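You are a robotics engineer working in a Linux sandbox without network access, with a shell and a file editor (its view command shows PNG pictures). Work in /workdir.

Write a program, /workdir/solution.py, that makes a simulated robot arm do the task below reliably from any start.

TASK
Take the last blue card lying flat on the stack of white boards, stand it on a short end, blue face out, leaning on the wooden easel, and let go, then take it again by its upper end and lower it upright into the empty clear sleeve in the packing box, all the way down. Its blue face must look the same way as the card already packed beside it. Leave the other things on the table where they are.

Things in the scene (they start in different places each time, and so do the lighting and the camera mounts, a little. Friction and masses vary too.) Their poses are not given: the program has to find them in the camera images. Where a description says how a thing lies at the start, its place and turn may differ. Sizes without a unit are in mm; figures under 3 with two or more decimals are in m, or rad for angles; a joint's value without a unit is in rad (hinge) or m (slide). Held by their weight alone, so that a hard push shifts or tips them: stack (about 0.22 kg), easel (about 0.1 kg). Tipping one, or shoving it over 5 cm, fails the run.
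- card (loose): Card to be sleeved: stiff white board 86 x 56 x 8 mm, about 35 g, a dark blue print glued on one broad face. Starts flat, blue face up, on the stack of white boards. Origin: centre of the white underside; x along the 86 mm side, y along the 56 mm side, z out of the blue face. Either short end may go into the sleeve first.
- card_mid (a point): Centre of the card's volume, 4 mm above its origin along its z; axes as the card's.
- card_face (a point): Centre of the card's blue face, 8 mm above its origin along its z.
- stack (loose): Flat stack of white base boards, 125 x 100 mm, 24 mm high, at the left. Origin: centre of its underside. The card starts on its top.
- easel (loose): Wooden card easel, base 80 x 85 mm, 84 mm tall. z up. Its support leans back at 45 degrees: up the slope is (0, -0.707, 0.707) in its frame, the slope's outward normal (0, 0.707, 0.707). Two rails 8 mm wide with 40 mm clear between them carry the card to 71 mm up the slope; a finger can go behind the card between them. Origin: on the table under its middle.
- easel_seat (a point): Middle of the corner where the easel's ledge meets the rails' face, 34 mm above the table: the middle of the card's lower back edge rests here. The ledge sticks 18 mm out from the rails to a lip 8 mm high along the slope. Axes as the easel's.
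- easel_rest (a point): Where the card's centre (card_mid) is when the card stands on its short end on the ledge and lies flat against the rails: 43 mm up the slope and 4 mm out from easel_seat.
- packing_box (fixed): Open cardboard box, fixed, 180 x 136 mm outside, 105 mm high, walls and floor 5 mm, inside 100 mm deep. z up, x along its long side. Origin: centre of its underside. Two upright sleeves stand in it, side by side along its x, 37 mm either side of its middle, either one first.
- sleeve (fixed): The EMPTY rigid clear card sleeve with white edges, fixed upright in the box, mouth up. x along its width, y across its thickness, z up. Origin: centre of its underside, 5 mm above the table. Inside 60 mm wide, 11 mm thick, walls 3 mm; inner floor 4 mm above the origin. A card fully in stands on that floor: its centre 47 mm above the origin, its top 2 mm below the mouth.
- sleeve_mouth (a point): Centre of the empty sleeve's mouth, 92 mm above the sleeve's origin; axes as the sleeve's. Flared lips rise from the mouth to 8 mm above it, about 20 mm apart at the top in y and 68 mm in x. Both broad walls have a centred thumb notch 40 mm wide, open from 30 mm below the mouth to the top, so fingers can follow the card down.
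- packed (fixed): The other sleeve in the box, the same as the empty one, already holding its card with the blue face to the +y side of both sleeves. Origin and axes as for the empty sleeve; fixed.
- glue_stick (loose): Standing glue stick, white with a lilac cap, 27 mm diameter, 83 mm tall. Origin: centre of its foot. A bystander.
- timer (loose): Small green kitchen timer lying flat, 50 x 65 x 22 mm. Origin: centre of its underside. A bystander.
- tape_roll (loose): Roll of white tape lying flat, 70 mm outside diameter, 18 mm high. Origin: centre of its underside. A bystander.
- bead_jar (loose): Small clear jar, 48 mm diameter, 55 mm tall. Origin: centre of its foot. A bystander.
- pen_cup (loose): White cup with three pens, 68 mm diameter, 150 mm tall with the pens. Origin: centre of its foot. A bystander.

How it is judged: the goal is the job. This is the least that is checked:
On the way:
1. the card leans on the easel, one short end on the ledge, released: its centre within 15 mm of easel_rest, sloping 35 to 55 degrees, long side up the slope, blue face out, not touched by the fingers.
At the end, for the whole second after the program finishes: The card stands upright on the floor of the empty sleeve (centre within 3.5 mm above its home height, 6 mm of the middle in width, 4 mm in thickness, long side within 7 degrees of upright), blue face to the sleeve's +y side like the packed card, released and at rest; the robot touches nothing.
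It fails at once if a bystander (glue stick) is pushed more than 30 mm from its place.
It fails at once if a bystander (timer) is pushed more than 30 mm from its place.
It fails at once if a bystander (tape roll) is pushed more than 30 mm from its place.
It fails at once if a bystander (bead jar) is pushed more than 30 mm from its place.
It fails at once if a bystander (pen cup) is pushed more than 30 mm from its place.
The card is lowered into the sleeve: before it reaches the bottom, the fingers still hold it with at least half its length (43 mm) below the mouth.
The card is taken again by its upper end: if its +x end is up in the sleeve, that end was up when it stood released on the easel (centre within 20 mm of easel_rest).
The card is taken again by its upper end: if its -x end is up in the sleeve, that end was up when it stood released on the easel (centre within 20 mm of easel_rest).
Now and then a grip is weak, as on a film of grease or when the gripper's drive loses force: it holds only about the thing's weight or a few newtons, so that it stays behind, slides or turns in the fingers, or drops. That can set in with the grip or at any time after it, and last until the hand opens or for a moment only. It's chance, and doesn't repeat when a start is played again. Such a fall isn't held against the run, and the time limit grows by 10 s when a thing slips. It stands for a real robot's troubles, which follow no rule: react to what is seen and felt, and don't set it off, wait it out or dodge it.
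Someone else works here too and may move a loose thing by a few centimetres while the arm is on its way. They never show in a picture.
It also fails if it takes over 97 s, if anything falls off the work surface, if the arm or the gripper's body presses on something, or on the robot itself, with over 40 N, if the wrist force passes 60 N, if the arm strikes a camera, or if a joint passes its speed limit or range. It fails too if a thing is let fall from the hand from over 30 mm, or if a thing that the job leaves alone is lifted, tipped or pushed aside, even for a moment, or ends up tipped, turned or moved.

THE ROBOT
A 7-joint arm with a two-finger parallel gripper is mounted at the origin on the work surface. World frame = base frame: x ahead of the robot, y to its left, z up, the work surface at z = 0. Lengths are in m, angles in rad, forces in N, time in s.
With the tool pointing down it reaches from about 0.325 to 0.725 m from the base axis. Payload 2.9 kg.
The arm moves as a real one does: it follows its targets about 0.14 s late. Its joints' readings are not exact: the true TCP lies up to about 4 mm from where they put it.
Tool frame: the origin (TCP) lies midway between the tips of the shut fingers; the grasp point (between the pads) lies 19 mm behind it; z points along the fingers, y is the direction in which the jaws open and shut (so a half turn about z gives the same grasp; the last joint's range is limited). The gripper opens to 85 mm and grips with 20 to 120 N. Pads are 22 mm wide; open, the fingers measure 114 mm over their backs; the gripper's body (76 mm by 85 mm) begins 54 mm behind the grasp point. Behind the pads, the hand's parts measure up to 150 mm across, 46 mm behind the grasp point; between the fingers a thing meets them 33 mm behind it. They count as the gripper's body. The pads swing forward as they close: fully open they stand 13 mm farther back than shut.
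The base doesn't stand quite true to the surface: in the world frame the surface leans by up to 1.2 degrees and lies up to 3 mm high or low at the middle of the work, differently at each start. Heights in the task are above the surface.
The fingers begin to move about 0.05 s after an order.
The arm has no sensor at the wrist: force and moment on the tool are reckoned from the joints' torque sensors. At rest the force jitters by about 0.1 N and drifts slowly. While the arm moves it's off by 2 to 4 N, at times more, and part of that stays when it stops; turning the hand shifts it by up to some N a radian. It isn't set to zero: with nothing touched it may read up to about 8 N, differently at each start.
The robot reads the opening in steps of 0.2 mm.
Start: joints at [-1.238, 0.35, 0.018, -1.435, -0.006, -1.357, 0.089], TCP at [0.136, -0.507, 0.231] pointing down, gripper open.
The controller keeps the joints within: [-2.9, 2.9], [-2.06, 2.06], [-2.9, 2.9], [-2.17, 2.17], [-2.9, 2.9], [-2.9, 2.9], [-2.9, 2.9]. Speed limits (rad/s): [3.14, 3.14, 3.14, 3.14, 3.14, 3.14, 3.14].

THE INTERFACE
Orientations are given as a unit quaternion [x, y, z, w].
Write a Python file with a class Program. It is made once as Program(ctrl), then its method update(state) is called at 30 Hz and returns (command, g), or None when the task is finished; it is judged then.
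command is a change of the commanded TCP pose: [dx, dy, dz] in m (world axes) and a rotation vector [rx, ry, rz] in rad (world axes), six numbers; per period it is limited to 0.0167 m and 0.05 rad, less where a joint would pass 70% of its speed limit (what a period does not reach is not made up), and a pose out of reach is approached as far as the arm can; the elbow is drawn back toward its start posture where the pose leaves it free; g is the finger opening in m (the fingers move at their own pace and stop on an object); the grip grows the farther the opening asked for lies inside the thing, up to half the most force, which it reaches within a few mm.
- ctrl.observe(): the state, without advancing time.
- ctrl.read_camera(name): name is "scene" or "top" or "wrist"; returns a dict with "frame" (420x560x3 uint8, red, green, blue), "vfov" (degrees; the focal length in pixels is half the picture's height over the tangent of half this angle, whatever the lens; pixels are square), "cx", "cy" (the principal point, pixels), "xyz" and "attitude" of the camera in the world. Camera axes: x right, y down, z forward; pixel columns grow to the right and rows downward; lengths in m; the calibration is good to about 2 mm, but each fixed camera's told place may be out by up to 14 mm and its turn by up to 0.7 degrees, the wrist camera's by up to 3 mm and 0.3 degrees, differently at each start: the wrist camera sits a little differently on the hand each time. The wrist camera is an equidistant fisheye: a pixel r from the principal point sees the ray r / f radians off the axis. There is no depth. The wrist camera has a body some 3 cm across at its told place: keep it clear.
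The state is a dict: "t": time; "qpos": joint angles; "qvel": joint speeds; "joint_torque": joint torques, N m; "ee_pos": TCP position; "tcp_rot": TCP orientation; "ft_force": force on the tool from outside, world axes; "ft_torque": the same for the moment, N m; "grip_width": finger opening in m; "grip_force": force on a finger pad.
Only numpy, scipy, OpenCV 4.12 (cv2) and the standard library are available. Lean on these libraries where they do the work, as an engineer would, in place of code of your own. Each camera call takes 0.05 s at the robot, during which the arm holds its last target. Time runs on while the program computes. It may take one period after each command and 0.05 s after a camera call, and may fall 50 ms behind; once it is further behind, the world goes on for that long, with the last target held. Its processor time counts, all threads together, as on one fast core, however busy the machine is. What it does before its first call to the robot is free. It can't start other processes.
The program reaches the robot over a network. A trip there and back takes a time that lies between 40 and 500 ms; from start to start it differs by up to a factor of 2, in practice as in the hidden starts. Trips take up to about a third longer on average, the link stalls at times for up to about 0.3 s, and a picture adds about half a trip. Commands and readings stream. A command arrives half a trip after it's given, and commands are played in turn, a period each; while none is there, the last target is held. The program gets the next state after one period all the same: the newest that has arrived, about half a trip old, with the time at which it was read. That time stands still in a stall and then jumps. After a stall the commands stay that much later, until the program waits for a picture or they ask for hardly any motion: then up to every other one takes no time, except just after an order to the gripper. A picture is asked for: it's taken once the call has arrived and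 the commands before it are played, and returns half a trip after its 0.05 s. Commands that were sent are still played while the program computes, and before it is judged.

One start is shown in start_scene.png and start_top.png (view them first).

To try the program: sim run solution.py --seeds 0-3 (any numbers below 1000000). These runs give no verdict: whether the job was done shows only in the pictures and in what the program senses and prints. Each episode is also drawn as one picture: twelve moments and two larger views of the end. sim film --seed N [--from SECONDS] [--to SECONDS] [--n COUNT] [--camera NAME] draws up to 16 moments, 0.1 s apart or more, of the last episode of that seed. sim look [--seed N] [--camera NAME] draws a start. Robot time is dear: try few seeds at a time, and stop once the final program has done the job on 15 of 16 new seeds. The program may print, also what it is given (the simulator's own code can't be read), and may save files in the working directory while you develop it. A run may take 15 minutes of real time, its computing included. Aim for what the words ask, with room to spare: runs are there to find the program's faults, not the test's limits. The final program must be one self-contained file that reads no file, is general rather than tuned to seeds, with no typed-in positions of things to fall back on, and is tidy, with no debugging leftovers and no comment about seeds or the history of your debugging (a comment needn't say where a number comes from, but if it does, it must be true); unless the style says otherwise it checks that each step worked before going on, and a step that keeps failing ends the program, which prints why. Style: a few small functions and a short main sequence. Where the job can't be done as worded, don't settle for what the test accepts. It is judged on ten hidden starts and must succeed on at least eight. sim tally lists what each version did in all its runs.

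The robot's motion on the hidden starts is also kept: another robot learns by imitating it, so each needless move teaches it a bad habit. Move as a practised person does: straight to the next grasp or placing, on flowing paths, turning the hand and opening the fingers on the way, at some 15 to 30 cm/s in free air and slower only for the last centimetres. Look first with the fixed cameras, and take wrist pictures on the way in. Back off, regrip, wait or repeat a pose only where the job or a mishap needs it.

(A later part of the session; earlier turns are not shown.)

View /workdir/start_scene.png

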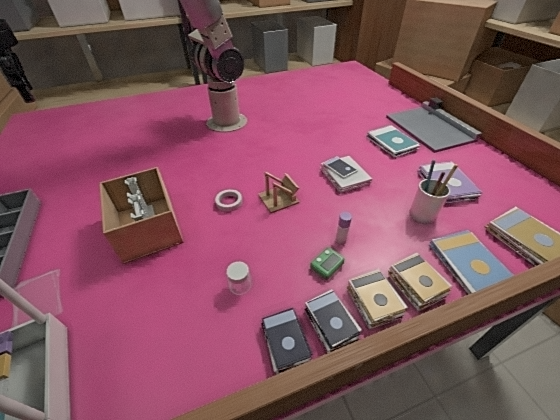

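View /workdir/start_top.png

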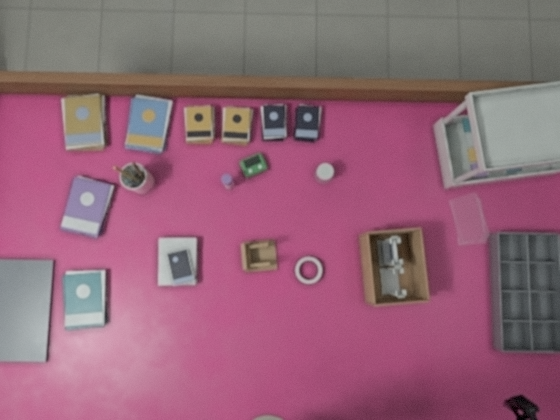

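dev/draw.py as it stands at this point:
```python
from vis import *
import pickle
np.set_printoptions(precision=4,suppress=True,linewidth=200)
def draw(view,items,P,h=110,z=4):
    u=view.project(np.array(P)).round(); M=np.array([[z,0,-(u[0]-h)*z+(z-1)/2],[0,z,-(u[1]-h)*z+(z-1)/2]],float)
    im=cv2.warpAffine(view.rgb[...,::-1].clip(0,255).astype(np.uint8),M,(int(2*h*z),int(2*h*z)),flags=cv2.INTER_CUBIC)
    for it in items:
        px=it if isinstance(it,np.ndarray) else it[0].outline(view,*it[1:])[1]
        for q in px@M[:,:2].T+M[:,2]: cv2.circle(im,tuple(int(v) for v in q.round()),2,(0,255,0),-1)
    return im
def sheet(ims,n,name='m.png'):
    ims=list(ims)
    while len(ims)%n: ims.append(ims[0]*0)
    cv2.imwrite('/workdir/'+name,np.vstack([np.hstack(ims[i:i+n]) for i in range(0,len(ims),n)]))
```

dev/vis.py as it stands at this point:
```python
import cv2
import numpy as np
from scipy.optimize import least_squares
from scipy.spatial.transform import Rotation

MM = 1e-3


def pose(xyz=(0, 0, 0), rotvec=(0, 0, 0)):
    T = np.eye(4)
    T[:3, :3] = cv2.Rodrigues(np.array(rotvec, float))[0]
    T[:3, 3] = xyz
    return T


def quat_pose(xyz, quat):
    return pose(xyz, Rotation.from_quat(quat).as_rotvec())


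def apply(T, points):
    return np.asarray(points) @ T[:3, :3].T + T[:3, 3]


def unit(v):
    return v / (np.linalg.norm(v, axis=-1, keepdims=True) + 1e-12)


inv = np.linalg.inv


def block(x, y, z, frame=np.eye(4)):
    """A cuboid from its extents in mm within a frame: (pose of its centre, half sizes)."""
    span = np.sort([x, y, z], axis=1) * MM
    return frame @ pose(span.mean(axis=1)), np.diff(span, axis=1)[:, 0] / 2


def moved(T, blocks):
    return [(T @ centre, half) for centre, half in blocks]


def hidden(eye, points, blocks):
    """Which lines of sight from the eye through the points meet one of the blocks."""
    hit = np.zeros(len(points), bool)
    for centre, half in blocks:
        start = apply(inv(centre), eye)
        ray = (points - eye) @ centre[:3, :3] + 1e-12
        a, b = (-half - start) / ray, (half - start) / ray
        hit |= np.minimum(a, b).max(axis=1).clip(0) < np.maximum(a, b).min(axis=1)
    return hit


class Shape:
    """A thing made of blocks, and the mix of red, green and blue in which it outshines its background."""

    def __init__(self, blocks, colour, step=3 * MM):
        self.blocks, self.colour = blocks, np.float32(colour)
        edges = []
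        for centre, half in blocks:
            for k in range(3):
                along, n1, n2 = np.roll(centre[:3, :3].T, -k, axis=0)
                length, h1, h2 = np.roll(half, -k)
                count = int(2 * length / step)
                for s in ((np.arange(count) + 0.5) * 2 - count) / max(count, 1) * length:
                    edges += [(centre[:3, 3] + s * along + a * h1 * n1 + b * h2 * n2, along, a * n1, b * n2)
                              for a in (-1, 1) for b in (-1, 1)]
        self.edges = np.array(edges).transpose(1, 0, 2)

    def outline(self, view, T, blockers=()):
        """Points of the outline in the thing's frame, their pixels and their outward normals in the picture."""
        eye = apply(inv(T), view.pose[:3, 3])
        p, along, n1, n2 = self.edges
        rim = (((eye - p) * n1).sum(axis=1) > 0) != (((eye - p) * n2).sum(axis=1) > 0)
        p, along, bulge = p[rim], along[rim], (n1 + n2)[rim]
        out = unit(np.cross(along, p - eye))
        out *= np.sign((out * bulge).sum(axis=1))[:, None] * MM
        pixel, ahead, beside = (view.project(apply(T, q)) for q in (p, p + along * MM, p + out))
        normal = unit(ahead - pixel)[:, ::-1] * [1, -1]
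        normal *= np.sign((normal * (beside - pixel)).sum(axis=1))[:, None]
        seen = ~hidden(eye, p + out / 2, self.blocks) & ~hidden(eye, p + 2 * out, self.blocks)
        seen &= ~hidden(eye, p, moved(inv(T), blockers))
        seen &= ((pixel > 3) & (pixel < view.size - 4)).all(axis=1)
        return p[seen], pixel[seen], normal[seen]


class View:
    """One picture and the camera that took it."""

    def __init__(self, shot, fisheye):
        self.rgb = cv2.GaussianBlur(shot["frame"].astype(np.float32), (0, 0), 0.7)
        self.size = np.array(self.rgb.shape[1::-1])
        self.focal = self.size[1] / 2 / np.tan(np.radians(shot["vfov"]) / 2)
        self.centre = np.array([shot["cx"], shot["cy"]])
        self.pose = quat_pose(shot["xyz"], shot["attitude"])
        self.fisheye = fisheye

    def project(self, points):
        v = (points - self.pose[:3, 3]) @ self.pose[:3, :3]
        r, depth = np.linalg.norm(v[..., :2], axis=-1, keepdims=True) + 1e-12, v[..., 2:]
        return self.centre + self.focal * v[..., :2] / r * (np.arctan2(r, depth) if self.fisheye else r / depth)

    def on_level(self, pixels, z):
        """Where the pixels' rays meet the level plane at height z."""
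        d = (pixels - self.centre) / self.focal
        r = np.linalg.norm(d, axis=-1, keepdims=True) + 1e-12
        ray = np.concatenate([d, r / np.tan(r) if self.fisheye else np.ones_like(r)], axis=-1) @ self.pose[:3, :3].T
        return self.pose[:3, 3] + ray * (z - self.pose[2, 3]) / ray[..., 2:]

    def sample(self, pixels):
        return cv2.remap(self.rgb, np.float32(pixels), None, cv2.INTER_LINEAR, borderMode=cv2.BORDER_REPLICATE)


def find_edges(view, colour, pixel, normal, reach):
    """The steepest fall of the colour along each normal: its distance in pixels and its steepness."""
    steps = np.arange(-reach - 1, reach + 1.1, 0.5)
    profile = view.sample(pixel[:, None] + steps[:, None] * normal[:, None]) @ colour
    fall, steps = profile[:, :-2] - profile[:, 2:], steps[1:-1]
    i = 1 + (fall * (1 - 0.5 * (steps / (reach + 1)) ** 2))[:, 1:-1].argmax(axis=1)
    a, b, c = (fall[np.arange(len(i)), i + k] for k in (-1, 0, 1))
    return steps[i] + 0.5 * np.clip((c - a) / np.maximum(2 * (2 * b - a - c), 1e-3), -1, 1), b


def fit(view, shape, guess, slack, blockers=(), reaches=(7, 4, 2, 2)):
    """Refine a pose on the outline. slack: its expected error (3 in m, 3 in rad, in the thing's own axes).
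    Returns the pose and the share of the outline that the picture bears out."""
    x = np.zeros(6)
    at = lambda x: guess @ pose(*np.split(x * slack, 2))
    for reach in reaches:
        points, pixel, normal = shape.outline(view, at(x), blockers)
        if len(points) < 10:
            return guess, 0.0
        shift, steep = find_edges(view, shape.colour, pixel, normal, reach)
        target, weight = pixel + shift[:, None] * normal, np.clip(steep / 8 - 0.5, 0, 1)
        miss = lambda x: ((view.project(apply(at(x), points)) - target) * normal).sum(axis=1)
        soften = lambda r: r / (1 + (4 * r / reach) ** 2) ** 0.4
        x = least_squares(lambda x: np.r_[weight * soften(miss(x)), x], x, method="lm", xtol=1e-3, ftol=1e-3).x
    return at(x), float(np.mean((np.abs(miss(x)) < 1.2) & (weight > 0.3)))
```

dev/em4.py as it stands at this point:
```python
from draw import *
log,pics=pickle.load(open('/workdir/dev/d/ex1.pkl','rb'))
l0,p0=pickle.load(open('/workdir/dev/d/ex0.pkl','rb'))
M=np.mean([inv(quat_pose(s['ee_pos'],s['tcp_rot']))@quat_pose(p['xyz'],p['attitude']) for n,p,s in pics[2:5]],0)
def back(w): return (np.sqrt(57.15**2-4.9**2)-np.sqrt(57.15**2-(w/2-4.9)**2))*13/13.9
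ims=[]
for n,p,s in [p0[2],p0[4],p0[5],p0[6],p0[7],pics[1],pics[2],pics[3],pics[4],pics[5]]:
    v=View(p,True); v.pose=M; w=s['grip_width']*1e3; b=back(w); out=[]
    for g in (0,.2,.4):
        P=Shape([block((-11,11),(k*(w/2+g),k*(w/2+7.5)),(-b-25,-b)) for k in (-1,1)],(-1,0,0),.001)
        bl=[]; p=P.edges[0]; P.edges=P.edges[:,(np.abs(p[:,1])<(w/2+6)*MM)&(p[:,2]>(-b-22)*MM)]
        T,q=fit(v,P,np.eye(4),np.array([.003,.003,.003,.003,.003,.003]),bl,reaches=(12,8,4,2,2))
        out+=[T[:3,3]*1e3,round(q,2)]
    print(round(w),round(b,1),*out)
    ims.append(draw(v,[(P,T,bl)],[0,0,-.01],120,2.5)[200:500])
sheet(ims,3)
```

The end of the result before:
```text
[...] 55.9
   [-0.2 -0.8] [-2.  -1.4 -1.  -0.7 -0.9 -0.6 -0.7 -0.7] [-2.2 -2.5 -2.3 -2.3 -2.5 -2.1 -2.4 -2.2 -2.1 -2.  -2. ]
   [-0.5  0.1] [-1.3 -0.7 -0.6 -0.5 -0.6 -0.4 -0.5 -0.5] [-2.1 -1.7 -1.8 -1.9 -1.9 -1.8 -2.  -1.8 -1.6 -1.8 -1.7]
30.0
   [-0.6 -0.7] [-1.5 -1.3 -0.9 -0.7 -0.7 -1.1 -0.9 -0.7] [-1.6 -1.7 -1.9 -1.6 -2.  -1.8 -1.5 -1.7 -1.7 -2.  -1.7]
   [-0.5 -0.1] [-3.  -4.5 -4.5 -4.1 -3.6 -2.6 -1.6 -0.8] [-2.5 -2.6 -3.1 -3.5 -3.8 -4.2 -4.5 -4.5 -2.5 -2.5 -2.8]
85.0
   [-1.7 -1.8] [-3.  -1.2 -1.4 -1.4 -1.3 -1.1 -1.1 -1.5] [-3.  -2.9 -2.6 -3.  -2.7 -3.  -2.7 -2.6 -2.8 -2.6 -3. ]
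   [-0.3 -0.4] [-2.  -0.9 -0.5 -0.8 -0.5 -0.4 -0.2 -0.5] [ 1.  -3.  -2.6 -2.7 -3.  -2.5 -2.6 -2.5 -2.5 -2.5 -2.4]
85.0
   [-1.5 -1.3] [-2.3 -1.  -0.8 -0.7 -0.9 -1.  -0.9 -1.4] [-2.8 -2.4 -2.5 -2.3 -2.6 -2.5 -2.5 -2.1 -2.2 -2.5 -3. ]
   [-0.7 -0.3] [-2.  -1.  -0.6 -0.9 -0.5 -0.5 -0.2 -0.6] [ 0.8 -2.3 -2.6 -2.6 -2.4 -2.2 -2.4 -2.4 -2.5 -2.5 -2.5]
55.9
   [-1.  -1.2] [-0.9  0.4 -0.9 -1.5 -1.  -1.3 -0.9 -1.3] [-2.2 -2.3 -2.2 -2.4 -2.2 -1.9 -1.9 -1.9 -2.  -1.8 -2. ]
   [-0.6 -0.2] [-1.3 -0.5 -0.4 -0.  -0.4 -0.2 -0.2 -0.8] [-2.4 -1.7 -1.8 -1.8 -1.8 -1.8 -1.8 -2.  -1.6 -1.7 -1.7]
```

```bash
cd /workdir; python3 - <<'E'
v=open('dev/vis.py').read()
v=v.replace("from scipy.optimize","from scipy.interpolate import BSpline\nfrom scipy.ndimage import gaussian_filter1d\nfrom scipy.optimize")
open('solution.py','w').write(v+'''

def search(view, shape, guess, radius, turns, blockers=(), cell=1.5 * MM, allowed=None):
    """Slide and turn a level pose to where its outline matches the picture best. Returns the pose and its score."""
    tries = [guess @ pose(rotvec=(0, 0, turn)) for turn in turns]
    outlines = [shape.outline(view, T, blockers) for T in tries]
    if min(len(points) for points, _, _ in outlines) < 10:
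        return guess, 0.0
    z = apply(tries[0], outlines[0][0])[:, 2].mean()
    on_plan = lambda pixel: (view.on_level(pixel, z) - guess[:3, 3])[:, :2] / cell
    half, slide = int(max(np.abs(on_plan(pixel)).max() for _, pixel, _ in outlines)) + 2, int(radius / cell)
    ticks = np.arange(-half - slide, half + slide + 1) * cell
    plan = np.dstack(np.broadcast_arrays(guess[0, 3] + ticks, guess[1, 3] + ticks[:, None], z))
    picture = cv2.GaussianBlur(view.sample(view.project(plan)) @ shape.colour, (0, 0), 1.0)
    slope = np.dstack(np.gradient(picture)[::-1])
    slope /= -np.linalg.norm(slope, axis=2, keepdims=True) - 5
    places = plan[half:-half, half:-half]
    best = guess, 0.0
    for T, (_, pixel, normal) in zip(tries, outlines):
        at = on_plan(pixel)
        out = unit(on_plan(pixel + normal[:, ::-1] * [1, -1]) - at)[:, ::-1] * [1, -1]
        out *= np.sign((out * (on_plan(pixel + normal) - at)).sum(axis=1))[:, None]
        template = np.zeros((2 * half + 1, 2 * half + 1, 2), np.float32)
        np.add.at(template, tuple((at.round().astype(int) + half).T[::-1]), out / len(at))
        score = cv2.matchTemplate(slope, template, cv2.TM_CCORR) * (allowed(places) if allowed else 1)
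        if score.max() > best[1]:
            T[:2, 3] = places.reshape(-1, 3)[score.argmax(), :2]
            best = T, float(score.max())
    return best


# ---- The things and the hand (mm)

WOOD_ON_PINK, WHITE_ON_ANY, BLUE_ON_WHITE = (0, 1, -1), (-0.5, 0.5, 0.5), (-0.5, -0.5, 0.5)
SLOPE = pose((0, 27.3 * MM, 34 * MM), (-np.pi / 4, 0, 0))  # in the easel: at the seat, y down the slope, z out
EASEL = Shape([block((-40.2, 40.2), (-42.5, 42.5), (0, 6.2)), block((-33, 33), (25, 37.5), (6, 30)),
               block((-33, 33), (0, 5.3), (-6.4, 18), SLOPE), block((-33, 33), (-8, 5.3), (18, 21), SLOPE)]
              + [block((20 * s, 28 * s), (-71, 0), (-6.4, 0), SLOPE) for s in (-1, 1)]
              + [block((20 * s, 28 * s), (-24.3, -16.3), (0, 66)) for s in (-1, 1)], WOOD_ON_PINK)
BOX = Shape([block((-90, 90), (-68, 68), (0, 105))], WOOD_ON_PINK, 4 * MM)
STACK = Shape([block((-62.5, 62.5), (-50, 50), (0, 24))], (-0.4, 1, -0.2))
CARD = Shape([block((-43, 43), (-28, 28), (0, 8))], WHITE_ON_ANY, 2 * MM)
PRINT = Shape([block((-41.25, 41.25), (-26.25, 26.25), (8, 8))], BLUE_ON_WHITE, 2 * MM)

ON_EASEL = SLOPE @ pose((0, -43 * MM, 0), (0, 0, np.pi / 2))  # the card in the easel's frame, x down the slope
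UPRIGHT = pose(rotvec=(-np.pi / 2, 0, 0)) @ pose(rotvec=(0, 0, np.pi / 2))  # the card's x down, its face to +y
HALF_TURN = pose(rotvec=(0, 0, np.pi))
START = pose((0.136, -0.507, 0.231), (0, 0, -1.311)) @ pose(rotvec=(np.pi, 0, 0))  # the arm's first target
PERIOD = 1 / 30


def shift(x=0, y=0, z=0):
    return pose(np.array([x, y, z]) * MM)


def setback(width):
    """How far the finger tips stand behind the TCP at an opening (both in mm)."""
    return 0.935 * (56.94 - np.sqrt(57.15 ** 2 - (width / 2 - 4.9) ** 2))


def hand_blocks(width):
    tip = -setback(width)
    return [block((-13, 13), (s * (width / 2 - 1), s * (width / 2 + 18)), (tip - 40, tip + 2)) for s in (-1, 1)] \\
        + [block((-22, 22), (s * (width / 2 + 1), s * 80), (-100, tip - 34)) for s in (-1, 1)] \\
        + [block((-38, 38), (-45, 45), (-110, -70))]


def pad_shape(width):
    """The inner edges of the pads, which stand out against the table."""
    tip, gap = -setback(width), width / 2 + 0.4
    pads = Shape([block((-10, 10), (s * gap, s * (gap + 7)), (tip - 37, tip)) for s in (-1, 1)], (-1, 0, 0), MM)
    x, y, z = pads.edges[0].T / MM
    pads.edges = pads.edges[:, (abs(y) < gap + 5.5) & (z > tip - 25)]
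    return pads


# The hand in the card's frame: across the long edges, and over the upper end.
EDGE_GRIP = shift(z=1.5 - setback(56)) @ pose(rotvec=(np.pi, 0, 0))
END_GRIP = shift(x=-43 + 23, z=4) @ inv(UPRIGHT) @ pose(rotvec=(np.pi, 0, 0))


def slack(mm, degrees):
    return np.r_[np.broadcast_to(mm, 3) * MM, np.radians(np.broadcast_to(degrees, 3))]


def fan(limit, step):
    return np.radians(np.arange(-limit, limit + 1, step))


def in_reach(places):
    return abs(np.hypot(places[..., 0], places[..., 1]) - 0.525) < 0.22


def outward(T):
    """Of a pose and its half turn, the one whose x points away from the robot."""
    return T if T[:2, 0] @ T[:2, 3] > 0 else T @ HALF_TURN


def level(T):
    return pose(T[:3, 3], (0, 0, np.arctan2(T[1, 0], T[0, 0])))


def survey(top, scene):
    """Rough poses of the card, the easel and the box from the fixed cameras."""
    def anywhere(shape):
        T, _ = search(top, shape, pose((0.45, 0, 0)), 0.5, fan(90, 10), cell=4 * MM, allowed=in_reach)
        return search(top, shape, T, 0.03, fan(10, 2), cell=2 * MM)

    (stack, a), (easel, b), (box, c) = map(anywhere, (STACK, EASEL, BOX))
    card, d = search(top, PRINT, stack @ shift(z=24), 0.035, fan(90, 5), cell=2 * MM)
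    facing = [search(scene, EASEL, easel @ pose(rotvec=(0, 0, k * np.pi / 2)), 0.045, fan(6, 6), cell=2.5 * MM) for k in range(4)]
    k = np.argmax([score for _, score in facing])
    print("DBG survey", np.round([a, b, c, d], 2), np.round([s for _, s in facing], 2))
    return outward(card), easel @ pose(rotvec=(0, 0, k * np.pi / 2)), outward(box)


def plan(start, poses, speed, creep):
    """Poses, one a period, along a smooth path that rounds off the given ones and ends on the last.
    creep(d) limits the speed at a distance d from the end."""
    middle = poses[(len(poses) - 1) // 2][:3, :3]
    knots = np.array([np.r_[T[:3, 3], Rotation.from_matrix(T[:3, :3] @ middle.T).as_rotvec()] for T in [start, *poses]])
    degree = min(2, len(poses))
    curve = BSpline(np.r_[[0] * degree, np.linspace(0, 1, len(knots) - degree + 1), [1] * degree], knots, degree)
    u = np.linspace(0, 1, 300)
    step = np.diff(curve(u), axis=0)
    length = np.linalg.norm(step[:, :3], axis=1)
    step *= [1, 1, 1, 0.15, 0.15, 0.15]
    ds = np.linalg.norm(step, axis=1) + 1e-9
    bend = np.linalg.norm(np.gradient(unit(step), axis=0), axis=1) / ds
    limit = np.minimum(speed, creep(np.cumsum(length[::-1])[::-1]))
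    v = np.minimum(ds / np.maximum(length / limit, np.linalg.norm(step[:, 3:], axis=1) / 0.15 / 1.1 + 1e-9), np.sqrt(0.6 / (bend + 1e-9)))
    s = np.cumsum(ds) - ds / 2
    v = np.sqrt((np.r_[0, v, 0] ** 2 + 2 * 0.6 * abs(s[:, None] - np.r_[0, s, ds.sum()])).min(axis=1))
    t = np.r_[0, np.cumsum(ds / v)]
    ticks = gaussian_filter1d(np.interp(np.arange(-2, t[-1] / PERIOD + 3) * PERIOD, t, u), 1.2, mode="nearest")
    return [pose(k[:3], k[3:]) @ np.block([[middle, np.zeros((3, 1))], [np.eye(4)[3]]]) for k in curve(np.r_[ticks[1:-1], 1])]


def gently(last_mm, speed):
    return lambda d: speed + 3 * np.maximum(d - last_mm * MM, 0)


class Mishap(Exception):
    """A step did not work out."""


class Program:
    def __init__(self, ctrl):
        self.ctrl, self.target, self.opening = ctrl, START, 85
        self.steps = self.job()

    def update(self, state):
        self.state = state
        target = next(self.steps, None)
        if target is None:
            return None
        turn = Rotation.from_matrix(target[:3, :3] @ self.target[:3, :3].T).as_rotvec()
        command, self.target = np.r_[target[:3, 3] - self.target[:3, 3], turn], target
        return command, self.opening * MM

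    @property
    def hand(self):
        return quat_pose(self.state["ee_pos"], self.state["tcp_rot"])

    @property
    def width(self):
        return self.state["grip_width"] / MM

    def glide(self, *poses, speed=0.28, creep=lambda d: 1):
        for target in plan(self.target, poses, speed, creep):
            yield target

    def wait(self, until, seconds):
        for _ in range(round(seconds / PERIOD)):
            if until():
                return True
            yield self.target
        return False

    def settle(self):
        yield from self.wait(lambda: np.linalg.norm((self.hand - self.target)[:3, 3]) < 1.5 * MM, 0.8)

    def grip(self, size):
        self.opening = size - 3
        ok = yield from self.wait(lambda: self.state["grip_force"] > 10, 2)
        print("DBG grip", ok, self.width, self.state["grip_force"])

    def release(self, opening):
        self.opening, before = opening, self.width
        yield from self.wait(lambda: self.width > before + 3, 2)

    def calibrate(self):
        view = View(self.ctrl.read_camera("wrist"), True)
        self.state = self.ctrl.observe()
        self.told_mount = view.pose = inv(self.hand) @ view.pose
        pads, quality = fit(view, pad_shape(self.width), np.eye(4), slack(3, 0.15), reaches=(12, 8, 4, 2))
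        self.mount = inv(pads) @ self.told_mount
        print("DBG pads", pads[:3, 3] / MM, quality)

    def look(self):
        yield from self.wait(lambda: False, 0.1)
        view = View(self.ctrl.read_camera("wrist"), True)
        hand = view.pose @ inv(self.told_mount)
        view.pose = hand @ self.mount
        return view, hand, moved(hand, hand_blocks(self.width))

    def pick_flat(self):
        self.opening = 78
        over = shift(z=75) @ self.card @ EDGE_GRIP @ shift(x=-30)
        mid = unit(unit(self.target[:2, 3]) + unit(over[:2, 3]))
        via = pose((*mid * np.linalg.norm(over[:2, 3]) / (mid @ unit(over[:2, 3])) ** 0.7, 0.23), (0, 0, np.arctan2(mid[1], mid[0]))) @ pose(rotvec=(np.pi, 0, 0))
        yield from self.glide(via, over, speed=0.3)
        view, hand, blockers = yield from self.look()
        card, s = search(view, PRINT, self.card, 0.06, fan(30, 5), blockers)
        self.card, q = fit(view, PRINT, card, slack((5, 5, 6), (0.6, 0.6, 5)), blockers)
        print("DBG card", s, q, self.card[:3, 3])
        grip = self.card @ EDGE_GRIP
        yield from self.glide(shift(z=45) @ grip, grip, creep=gently(5, 0.03))
        yield from self.settle()
        yield from self.grip(56)
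        self.held = inv(EDGE_GRIP)

    def lean_on_easel(self):
        over = shift(z=70) @ self.easel @ ON_EASEL @ inv(self.held)
        yield from self.glide(shift(z=100) @ self.target, over)
        view, hand, blockers = yield from self.look()
        card, q = fit(view, PRINT, hand @ self.held, slack((3, 1, 2), (1, 3, 1)), blockers)
        self.held = inv(hand) @ card
        print("DBG held", q, (self.held @ EDGE_GRIP)[:3, 3] / MM, Rotation.from_matrix((self.held @ EDGE_GRIP)[:3, :3]).as_rotvec())
        self.find_easel(view, blockers + moved(card, CARD.blocks))
        at = lambda up, out: self.easel @ ON_EASEL @ shift(x=-up, z=out) @ inv(self.held)
        yield from self.glide(at(32, 14), at(1.5, 1), creep=gently(5, 0.025))
        yield from self.settle()
        yield from self.release(76)

    def find_easel(self, view, blockers):
        easel, s = search(view, EASEL, self.easel, 0.06, fan(24, 6), blockers, cell=2 * MM)
        self.easel, q = fit(view, EASEL, easel, slack(5, (0.8, 0.8, 5)), blockers)
        print("DBG easel", s, q, self.easel[:3, 3], Rotation.from_matrix(self.easel[:3, :3]).as_rotvec())

    def take_by_end(self):
        at = lambda up, out: self.easel @ ON_EASEL @ shift(x=-up, z=out) @ END_GRIP
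        over = at(50, 20) @ shift(x=-15)
        clear = self.target @ shift(z=-75)
        for i, target in enumerate(plan(self.target, [clear, shift(z=35) @ over, over], 0.28, lambda d: 1)):
            if i == 25:
                self.opening = 32
            yield target
        view, hand, blockers = yield from self.look()
        self.find_easel(view, blockers + moved(self.easel @ ON_EASEL, CARD.blocks))
        card, q = fit(view, CARD, self.easel @ ON_EASEL, slack((1.5, 3, 1), (0.5, 0.5, 1.5)), blockers)
        print("DBG on easel", q, (inv(self.easel @ ON_EASEL) @ card)[:3, 3] / MM)
        grip = card @ shift(z=0.5) @ END_GRIP
        yield from self.glide(grip @ shift(z=-45), grip, creep=gently(5, 0.04))
        yield from self.settle()
        yield from self.grip(8)
        self.held = inv(END_GRIP)

    def lower_into_sleeve(self):
        home = lambda x: self.box @ shift(x=x, z=52) @ UPRIGHT @ shift(z=-4)
        over = shift(z=128) @ self.box @ shift(x=-15, y=95) @ inv(self.box) @ home(0) @ inv(self.held)
        lifted = shift(z=55) @ self.target @ shift(z=-35)
        yield from self.glide(lifted, over)
        view, hand, blockers = yield from self.look()
        card, q = fit(view, CARD, hand @ self.held, slack((3, 1.5, 0.5), (0.3, 0.3, 2)))
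        print("DBG held", q, (inv(hand) @ card @ END_GRIP)[:3, 3] / MM, Rotation.from_matrix((inv(hand) @ card @ END_GRIP)[:3, :3]).as_rotvec())
        blockers += moved(card, CARD.blocks)
        box, s = search(view, BOX, self.box, 0.04, fan(6, 2), blockers, cell=2 * MM)
        self.box, q = fit(view, BOX, box, slack(5, (1, 1, 3)), blockers)
        print("DBG box", s, q, self.box[:3, 3], Rotation.from_matrix(self.box[:3, :3]).as_rotvec())
        blue = []
        for x in (-37, 37):
            patch = np.dstack(np.broadcast_arrays(x + np.linspace(-15, 15, 9), 4, np.linspace(70, 88, 7)[:, None])) * MM
            rgb = view.sample(view.project(apply(self.box, patch))).mean(axis=(0, 1))
            blue.append((rgb[2] - rgb[0]) / rgb.sum())
            print("DBG notch", x, rgb)
        x = (-37, 37)[np.argmin(blue)]
        at = lambda up: home(x) @ shift(x=-up) @ inv(self.held)
        yield from self.glide(at(128), at(85), at(-2), speed=0.2, creep=lambda d: np.minimum(gently(5, 0.015)(d), 0.04 + 2 * abs(d - 0.094)))
        yield from self.wait(lambda: False, 1.0)
        yield from self.release(26)
        yield from self.glide(self.target @ shift(z=-70))
        yield from self.look()

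    def job(self):
        top, scene = (View(self.ctrl.read_camera(name), False) for name in ("top", "scene"))
        self.calibrate()
        self.card, self.easel, self.box = survey(top, scene)
        yield from self.pick_flat()
        yield from self.lean_on_easel()
        yield from self.take_by_end()
        yield from self.lower_into_sleeve()
''')
E
cat > dev/rec.py <<'E'
import pickle,time,numpy as np,builtins,os
np.set_printoptions(precision=4,suppress=True,linewidth=200)
G={'__name__':'sol'}
exec(compile(open('/workdir/solution.py').read(),'solution.py','exec'),G)
class Ctl:
    def __init__(s,c,o): s.c=c; s.o=o
    def observe(s): return s.c.observe()
    def read_camera(s,n):
        p=s.c.read_camera(n); s.o.pics.append((n,p,s.c.observe())); return p
class Program:
    def __init__(s,c):
        s.pics=[];s.log=[];s.calls=[];s.p=G['Program'](Ctl(c,s)); s.t=0
        G['print']=lambda *a:print('%.1f'%s.t,*a)
        for name in ('fit','search'):
            def w(view,shape,*a,_f=G[name],_n=name,**k):
                r=_f(view,shape,*a,**k)
                if _n=='fit':
                    bl=a[2] if len(a)>2 else k.get('blockers',())
                    s.calls.append((len(s.pics)-1,shape.outline(view,r[0],bl)[1],r[0],r[1],view.pose.copy()))
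                return r
            G[name]=w
    def update(s,st):
        s.t=st['t']; t=time.process_time()
        try: r=s.p.update(st)
        except Exception:
            import traceback; print(traceback.format_exc()); r=None
        s.log.append(dict(st,target=s.p.target.copy(),g=s.p.opening,cpu=time.process_time()-t,npic=len(s.pics)))
        if r is None or (len(s.log)%600==0 and s.t>60):
            key='%.4f_%.4f'%tuple(s.pics[0][1]['xyz'][:2]); print('key',key,'cpu',np.round([l['cpu'] for l in s.log if l['cpu']>.04],2))
            pickle.dump((s.log,s.pics,s.calls),open(f'/workdir/dev/d/r_{key}.pkl','wb'))
        return r
E
cat > dev/t1.py <<'E'
import sys;sys.path.insert(0,'/workdir')
from draw import *
from solution import *
import time
log,pics=pickle.load(open('/workdir/dev/d/ex0.pkl','rb'))
top,scene=(View(p,False) for n,p,s in pics[:2])
t=time.time();r=survey(top,scene);print(time.time()-t)
for T in r: print(T[:3,3],np.arctan2(T[1,0],T[0,0]))
ims=[]
for s in range(10,34):
    p=dict(pics[0][1],frame=cv2.imread(f'look/top_{s}.png')[...,::-1]); v=View(p,False); c,e,b=survey(v,scene)
    print(s,c[:2,3],e[:2,3],b[:2,3],np.linalg.norm(e[:2,3]-b[:2,3]))
    ims.append(draw(v,[(PRINT,c),(EASEL,e),(BOX,b)],[.5,0,0],180,1.3)[100:350])
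sheet(ims,4)
print(START, Rotation.from_matrix(START[:3,:3]).as_quat())
r=Rotation.identity()
for i,(q,s) in enumerate(zip([-1.238, 0.35, 0.018, -1.435, -0.006, -1.357, 0.089],(1,1,1,-1,1,-1,1))): r=r*Rotation.from_rotvec(q*s*np.array([0,0,1] if i%2==0 else [0,1,0]))
r=r*Rotation.from_rotvec([0,0,np.pi]);print(r.as_quat(),(r*Rotation.from_matrix(START[:3,:3]).inv()).as_rotvec())
E
cd dev; python3 t1.py
```

View /workdir/m.png

```text
DBG survey [0.69 0.59 0.56 0.54] [0.51 0.42 0.27 0.4 ]
0.7478575706481934
[0.49  0.358 0.024] 0.17453292519943295
[0.53  0.008 0.   ] -0.13962634015954636
[ 0.562 -0.226  0.   ] -0.03490658503988659
DBG survey [0.65 0.56 0.53 0.5 ] [0.04 0.04 0.03 0.04]
10 [0.522 0.296] [0.556 0.152] [ 0.544 -0.232] 0.38418745424597095
DBG survey [0.67 0.58 0.55 0.49] [0.46 0.42 0.26 0.39]
11 [0.472 0.222] [0.502 0.014] [ 0.58  -0.306] 0.32936909387494145
DBG survey [0.7  0.57 0.53 0.55] [0.03 0.03 0.03 0.04]
12 [0.43  0.302] [0.556 0.156] [ 0.554 -0.298] 0.45400440526497093
DBG survey [0.54 0.54 0.53 0.33] [0.08 0.05 0.05 0.06]
13 [0.572 0.366] [0.504 0.102] [ 0.47  -0.288] 0.3914792459377636
DBG survey [0.7  0.57 0.53 0.55] [0.07 0.08 0.08 0.06]
14 [0.526 0.232] [0.514 0.096] [ 0.5   -0.232] 0.32829864452964164
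DBG survey [0.66 0.53 0.46 0.51] [0.02 0.03 0.02 0.03]
15 [0.52  0.272] [0.496 0.13 ] [ 0.522 -0.25 ] 0.380888435109285
DBG survey [0.67 0.57 0.51 0.55] [0.18 0.21 0.16 0.15]
16 [0.476 0.282] [0.466 0.03 ] [ 0.522 -0.312] 0.3465544690232691
DBG survey [0.67 0.56 0.53 0.48] [0.2  0.23 0.17 0.21]
17 [0.514 0.28 ] [ 0.484 -0.022] [ 0.51  -0.276] 0.255327241006517
DBG survey [0.66 0.59 0.54 0.53] [0.06 0.05 0.06 0.06]
18 [0.512 0.268] [0.57  0.088] [ 0.598 -0.262] 0.35111821371156465
DBG survey [0.66 0.54 0.47 0.53] [0.09 0.14 0.09 0.12]
19 [0.492 0.338] [0.476 0.07 ] [ 0.532 -0.316] 0.390041023483428
DBG survey [0.66 0.53 0.44 0.5 ] [0.07 0.08 0.08 0.07]
20 [0.446 0.234] [0.504 0.092] [ 0.578 -0.334] 0.43237946297205193
DBG survey [0.66 0.53 0.52 0.48] [0.15 0.21 0.18 0.16]
21 [0.556 0.354] [0.46  0.042] [ 0.566 -0.312] 0.36952943049234926
DBG survey [0.7  0.57 0.54 0.51] [0.07 0.07 0.06 0.06]
22 [0.516 0.31 ] [0.506 0.118] [ 0.544 -0.31 ] 0.4296836045277967
DBG survey [0.66 0.57 0.54 0.52] [0.08 0.07 0.08 0.05]
23 [0.506 0.294] [0.51  0.104] [ 0.52  -0.306] 0.4101219330881976
DBG survey [0.66 0.56 0.54 0.5 ] [0.17 0.32 0.31 0.24]
24 [0.42 0.22] [0.552 0.042] [ 0.586 -0.316] 0.35961090083588954
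DBG survey [0.65 0.56 0.52 0.45] [0.15 0.19 0.16 0.18]
25 [0.514 0.23 ] [0.474 0.034] [ 0.57  -0.222] 0.273408119850161
DBG survey [0.68 0.58 0.5  0.54] [0.48 0.43 0.29 0.4 ]
26 [0.498 0.266] [0.51  0.018] [ 0.574 -0.234] 0.26
DBG survey [0.66 0.55 0.54 0.51] [0.03 0.03 0.04 0.03]
27 [0.554 0.312] [0.5   0.134] [ 0.518 -0.27 ] 0.40440079129497264
DBG survey [0.66 0.56 0.52 0.47] [0.05 0.04 0.05 0.03]
28 [0.516 0.308] [0.538 0.116] [ 0.522 -0.352] 0.46827342440074476
DBG survey [0.68 0.56 0.56 0.48] [0.08 0.06 0.05 0.06]
29 [0.43 0.22] [0.512 0.096] [ 0.56  -0.318] 0.4167733196834942
DBG survey [0.69 0.57 0.51 0.49] [0.06 0.1  0.08 0.09]
30 [0.432 0.282] [0.434 0.07 ] [ 0.57 -0.33] 0.42248786964834867
DBG survey [0.67 0.54 0.53 0.54] [0.08 0.06 0.05 0.06]
31 [0.46  0.248] [0.514 0.092] [ 0.542 -0.244] 0.33716464820618425
DBG survey [0.64 0.55 0.55 0.48] [0.08 0.05 0.06 0.04]
32 [0.528 0.31 ] [0.512 0.11 ] [ 0.56 -0.28] 0.3929427439207906
DBG survey [0.7  0.58 0.54 0.56] [0.21 0.29 0.19 0.22]
33 [0.534 0.28 ] [0.482 0.028] [ 0.504 -0.272] 0.30080558505453325
[[ 0.2569 -0.9664 -0.      0.136 ]
 [-0.9664 -0.2569 -0.     -0.507 ]
 [ 0.      0.     -1.      0.231 ]
 [ 0.      0.      0.      1.    ]] [ 0.7927 -0.6096 -0.      0.    ]
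[ 0.7934 -0.6087 -0.0001 -0.0002] [ 0.0004 -0.0002  0.0022]
```

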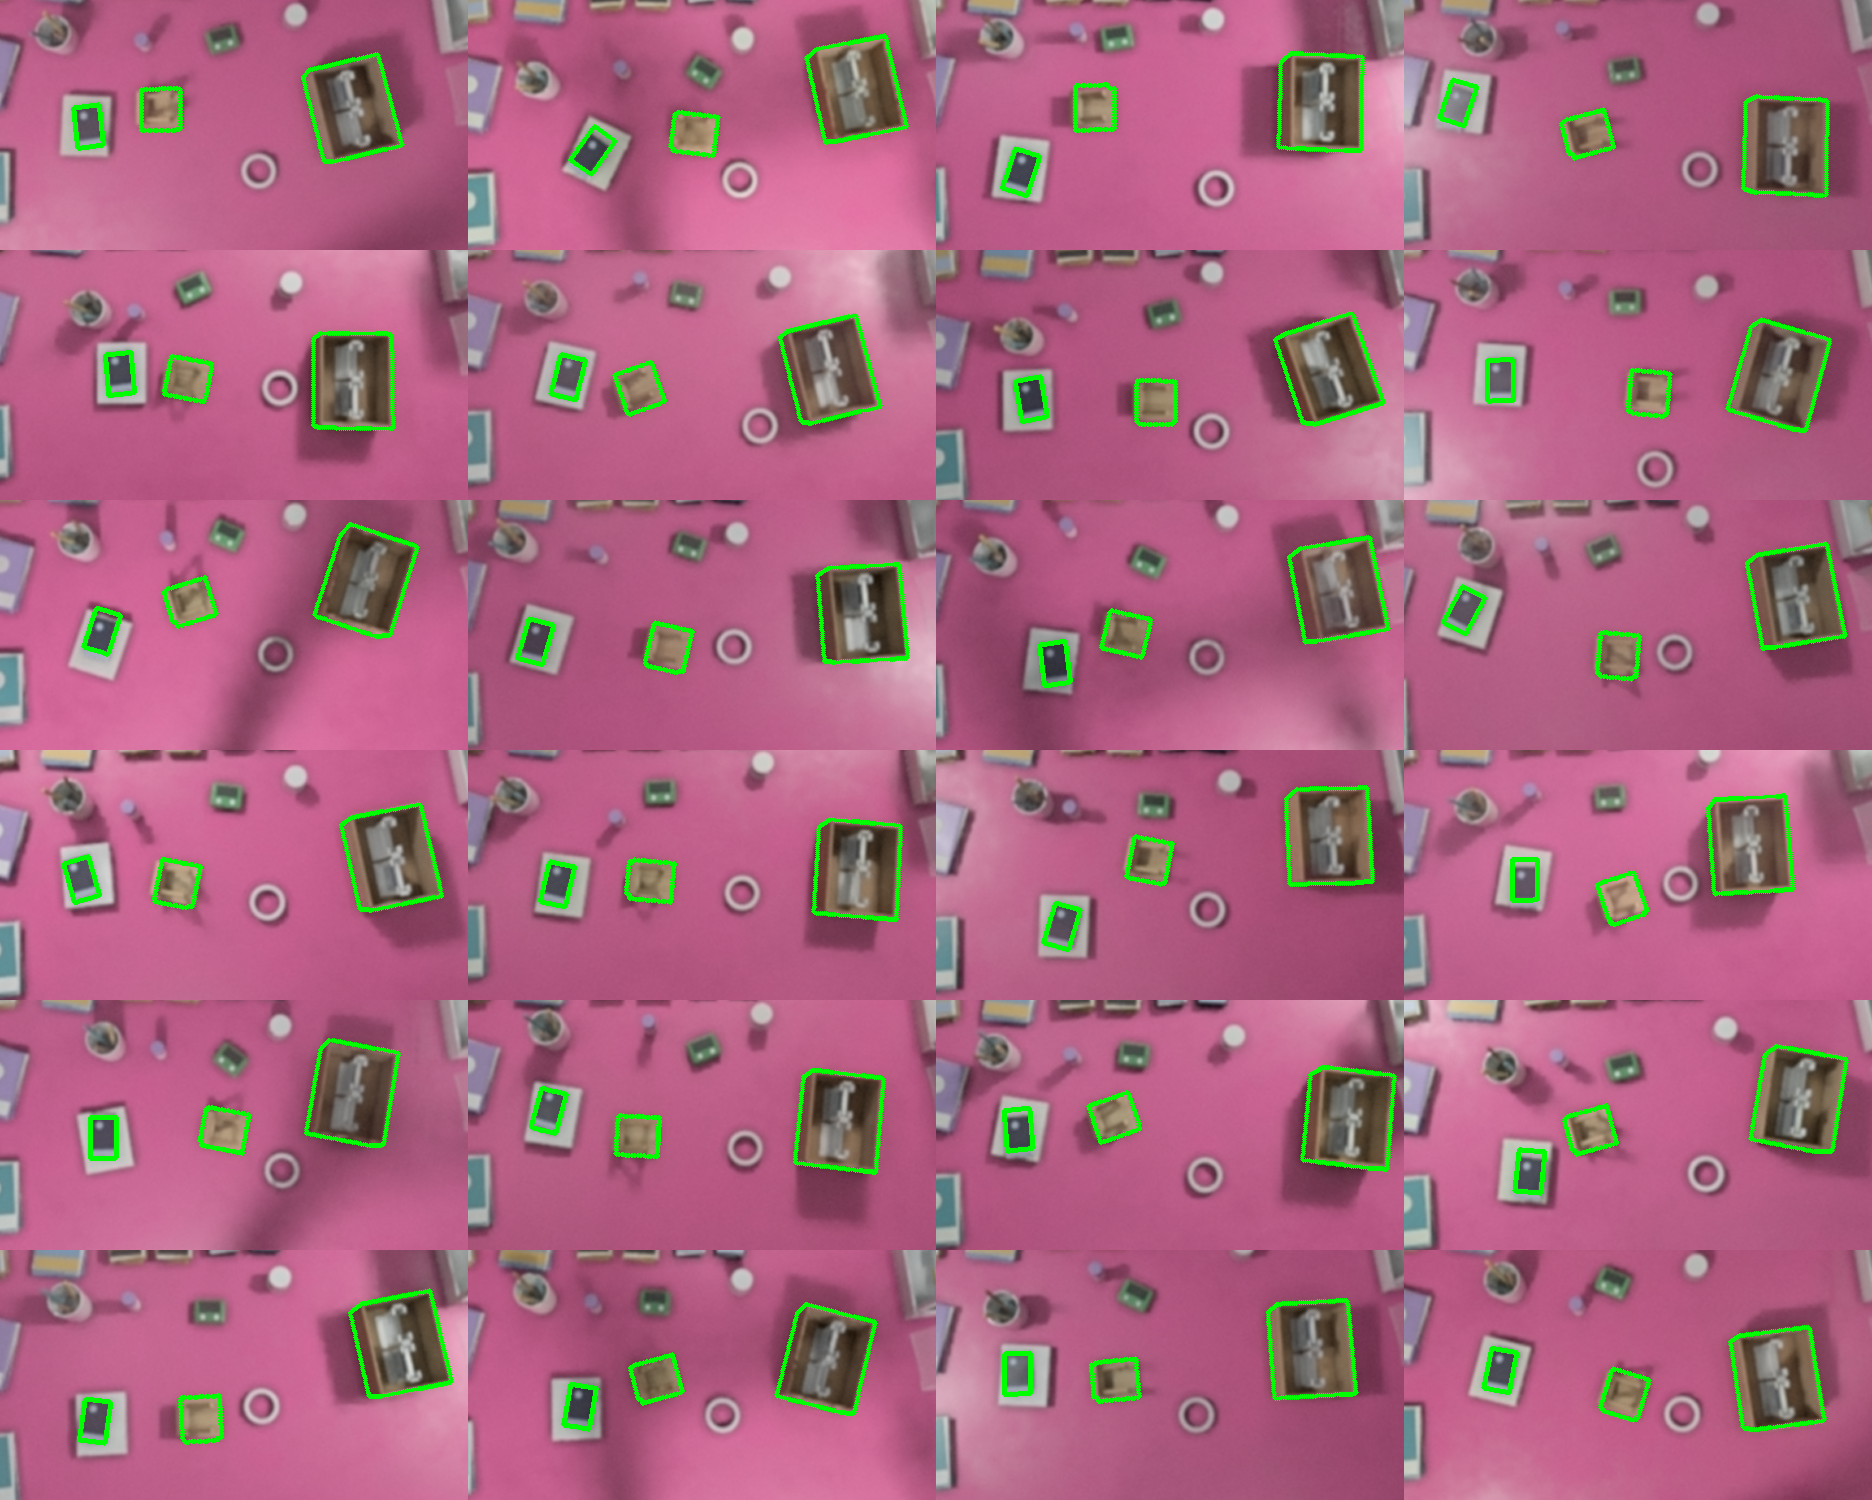

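```bash
cd /workdir; python3 - <<'E'
s=open('solution.py').read()
s=s.replace('''PRINT = Shape([block((-41.25, 41.25), (-26.25, 26.25), (8, 8))], BLUE_ON_WHITE, 2 * MM)
''','''# The print and its dark field; the pale band may be at either end.
PRINTS = [Shape([block((-41.25, 41.25), (-26.25, 26.25), (8, 8)), block((-30.3 * s, 41.25 * s), (-26.25, 26.25), (8, 8))],
                BLUE_ON_WHITE, solid=False) for s in (-1, 1)]
''')
s=s.replace('''step=3 * MM):
        self.blocks, self.colour = blocks, np''','''step=3 * MM, solid=True):
        self.blocks, self.colour = blocks if solid else [], np''')
s=s.replace("card, d = search(top, PRINT, stack @ shift(z=24), 0.035, fan(90, 5), cell=2 * MM)","card, d = search(top, PRINTS[0], stack @ shift(z=24), 0.035, fan(180, 8), cell=2 * MM)")
s=s.replace('''        card, s = search(view, PRINT, self.card, 0.06, fan(30, 5), blockers)
        self.card, q = fit(view, PRINT,''','''        (card, s), self.face = max(((search(view, face, self.card, 0.06, fan(30, 5), blockers), face) for face in PRINTS), key=lambda r: r[0][1])
        self.card, q = fit(view, self.face,''')
s=s.replace("fit(view, PRINT, hand","fit(view, self.face, hand").replace("-1.311","-1.309")
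open('solution.py','w').write(s)
E
cat > dev/show.py <<'E'
import sys,glob,os
from draw import *
files=sorted(glob.glob('/workdir/dev/d/r_*.pkl'),key=os.path.getmtime)
def load(k): return pickle.load(open([f for f in files if k in f][0] if len(k)>3 else files[int(k)],'rb'))
if __name__=='__main__':
    ims=[]
    for k in sys.argv[1:]:
        log,pics,calls=load(k)
        for i,(n,p,s) in enumerate(pics):
            if i<3: continue
            z=2.2 if n=='wrist' else 1.8; x0,y0=(110,10) if n=='wrist' else (70,0)
            M=np.array([[z,0,-x0*z+(z-1)/2],[0,z,-y0*z+(z-1)/2]])
            im=cv2.warpAffine(p['frame'][...,::-1],M,(750,750),flags=cv2.INTER_CUBIC)
            for j,px,T,q,_ in calls:
                if j==i:
                    for u in px@M[:,:2].T+M[:,2]: cv2.circle(im,tuple(int(v) for v in u.round()),1,(0,255,0),-1)
            cv2.putText(im,'%.1f'%s['t'],(5,25),0,.8,(255,255,255),2); ims.append(im)
    sheet(ims,3)
E
sim run dev/rec.py --seeds 1; cd dev; python3 show.py -1
```

View /workdir/m.png

```text
seed 1: ran (29.47 s, 0.98 s of it while the program computed)
  peaks (forces smoothed over 0.04 s; joint_speed as a share of its limit): {'wrist_N': 30.82, 'joint_speed': 0.33}
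  printed:
    0.0 DBG pads [-3.0103 -1.035  -1.1315] 1.0
    0.0 DBG survey [0.69 0.59 0.56 0.57] [0.51 0.42 0.27 0.4 ]
    6.6 DBG card 0.6014172434806824 0.7738095238095238 [0.5027 0.3387 0.0193]
    9.6 DBG grip True 60.589999999999996 12.69022872671485
    11.8 DBG held 1.0 [-1.4979 -0.2259  1.3347] [-0.0007 -0.0234 -0.0029]
    11.8 DBG easel 0.6206606030464172 0.9617834394904459 [ 0.5396 -0.0117  0.0022] [-0.0085  0.0232 -0.1308]
    17.3 DBG easel 0.6791665554046631 0.8689655172413793 [ 0.5393 -0.0066 -0.0017] [-0.0061  0.0213 -0.118 ]
    17.3 DBG on easel 0.676056338028169 [-0.2684 -0.2153 -0.0569]
    19.9 DBG grip True 6.64 58.54731023311615
    21.4 DBG held 0.4 [-0.7577 -0.3589 -0.3207] [0.     0.0062 0.0041]
    21.4 DBG box 0.6434437036514282 1.0 [ 0.5715 -0.2458 -0.0017] [ 0.003   0.0229 -0.0178]
    21.4 DBG notch -37 [94.6865 89.0154 91.1589]
    21.4 DBG notch 37 [131.8752 120.1209 110.7879]
    key 0.4593_0.0101 cpu [0.83 0.09 0.08 0.08 0.06]
seed 1 drawn, picture: /workdir/pics/film_3_1.png
1 run
```

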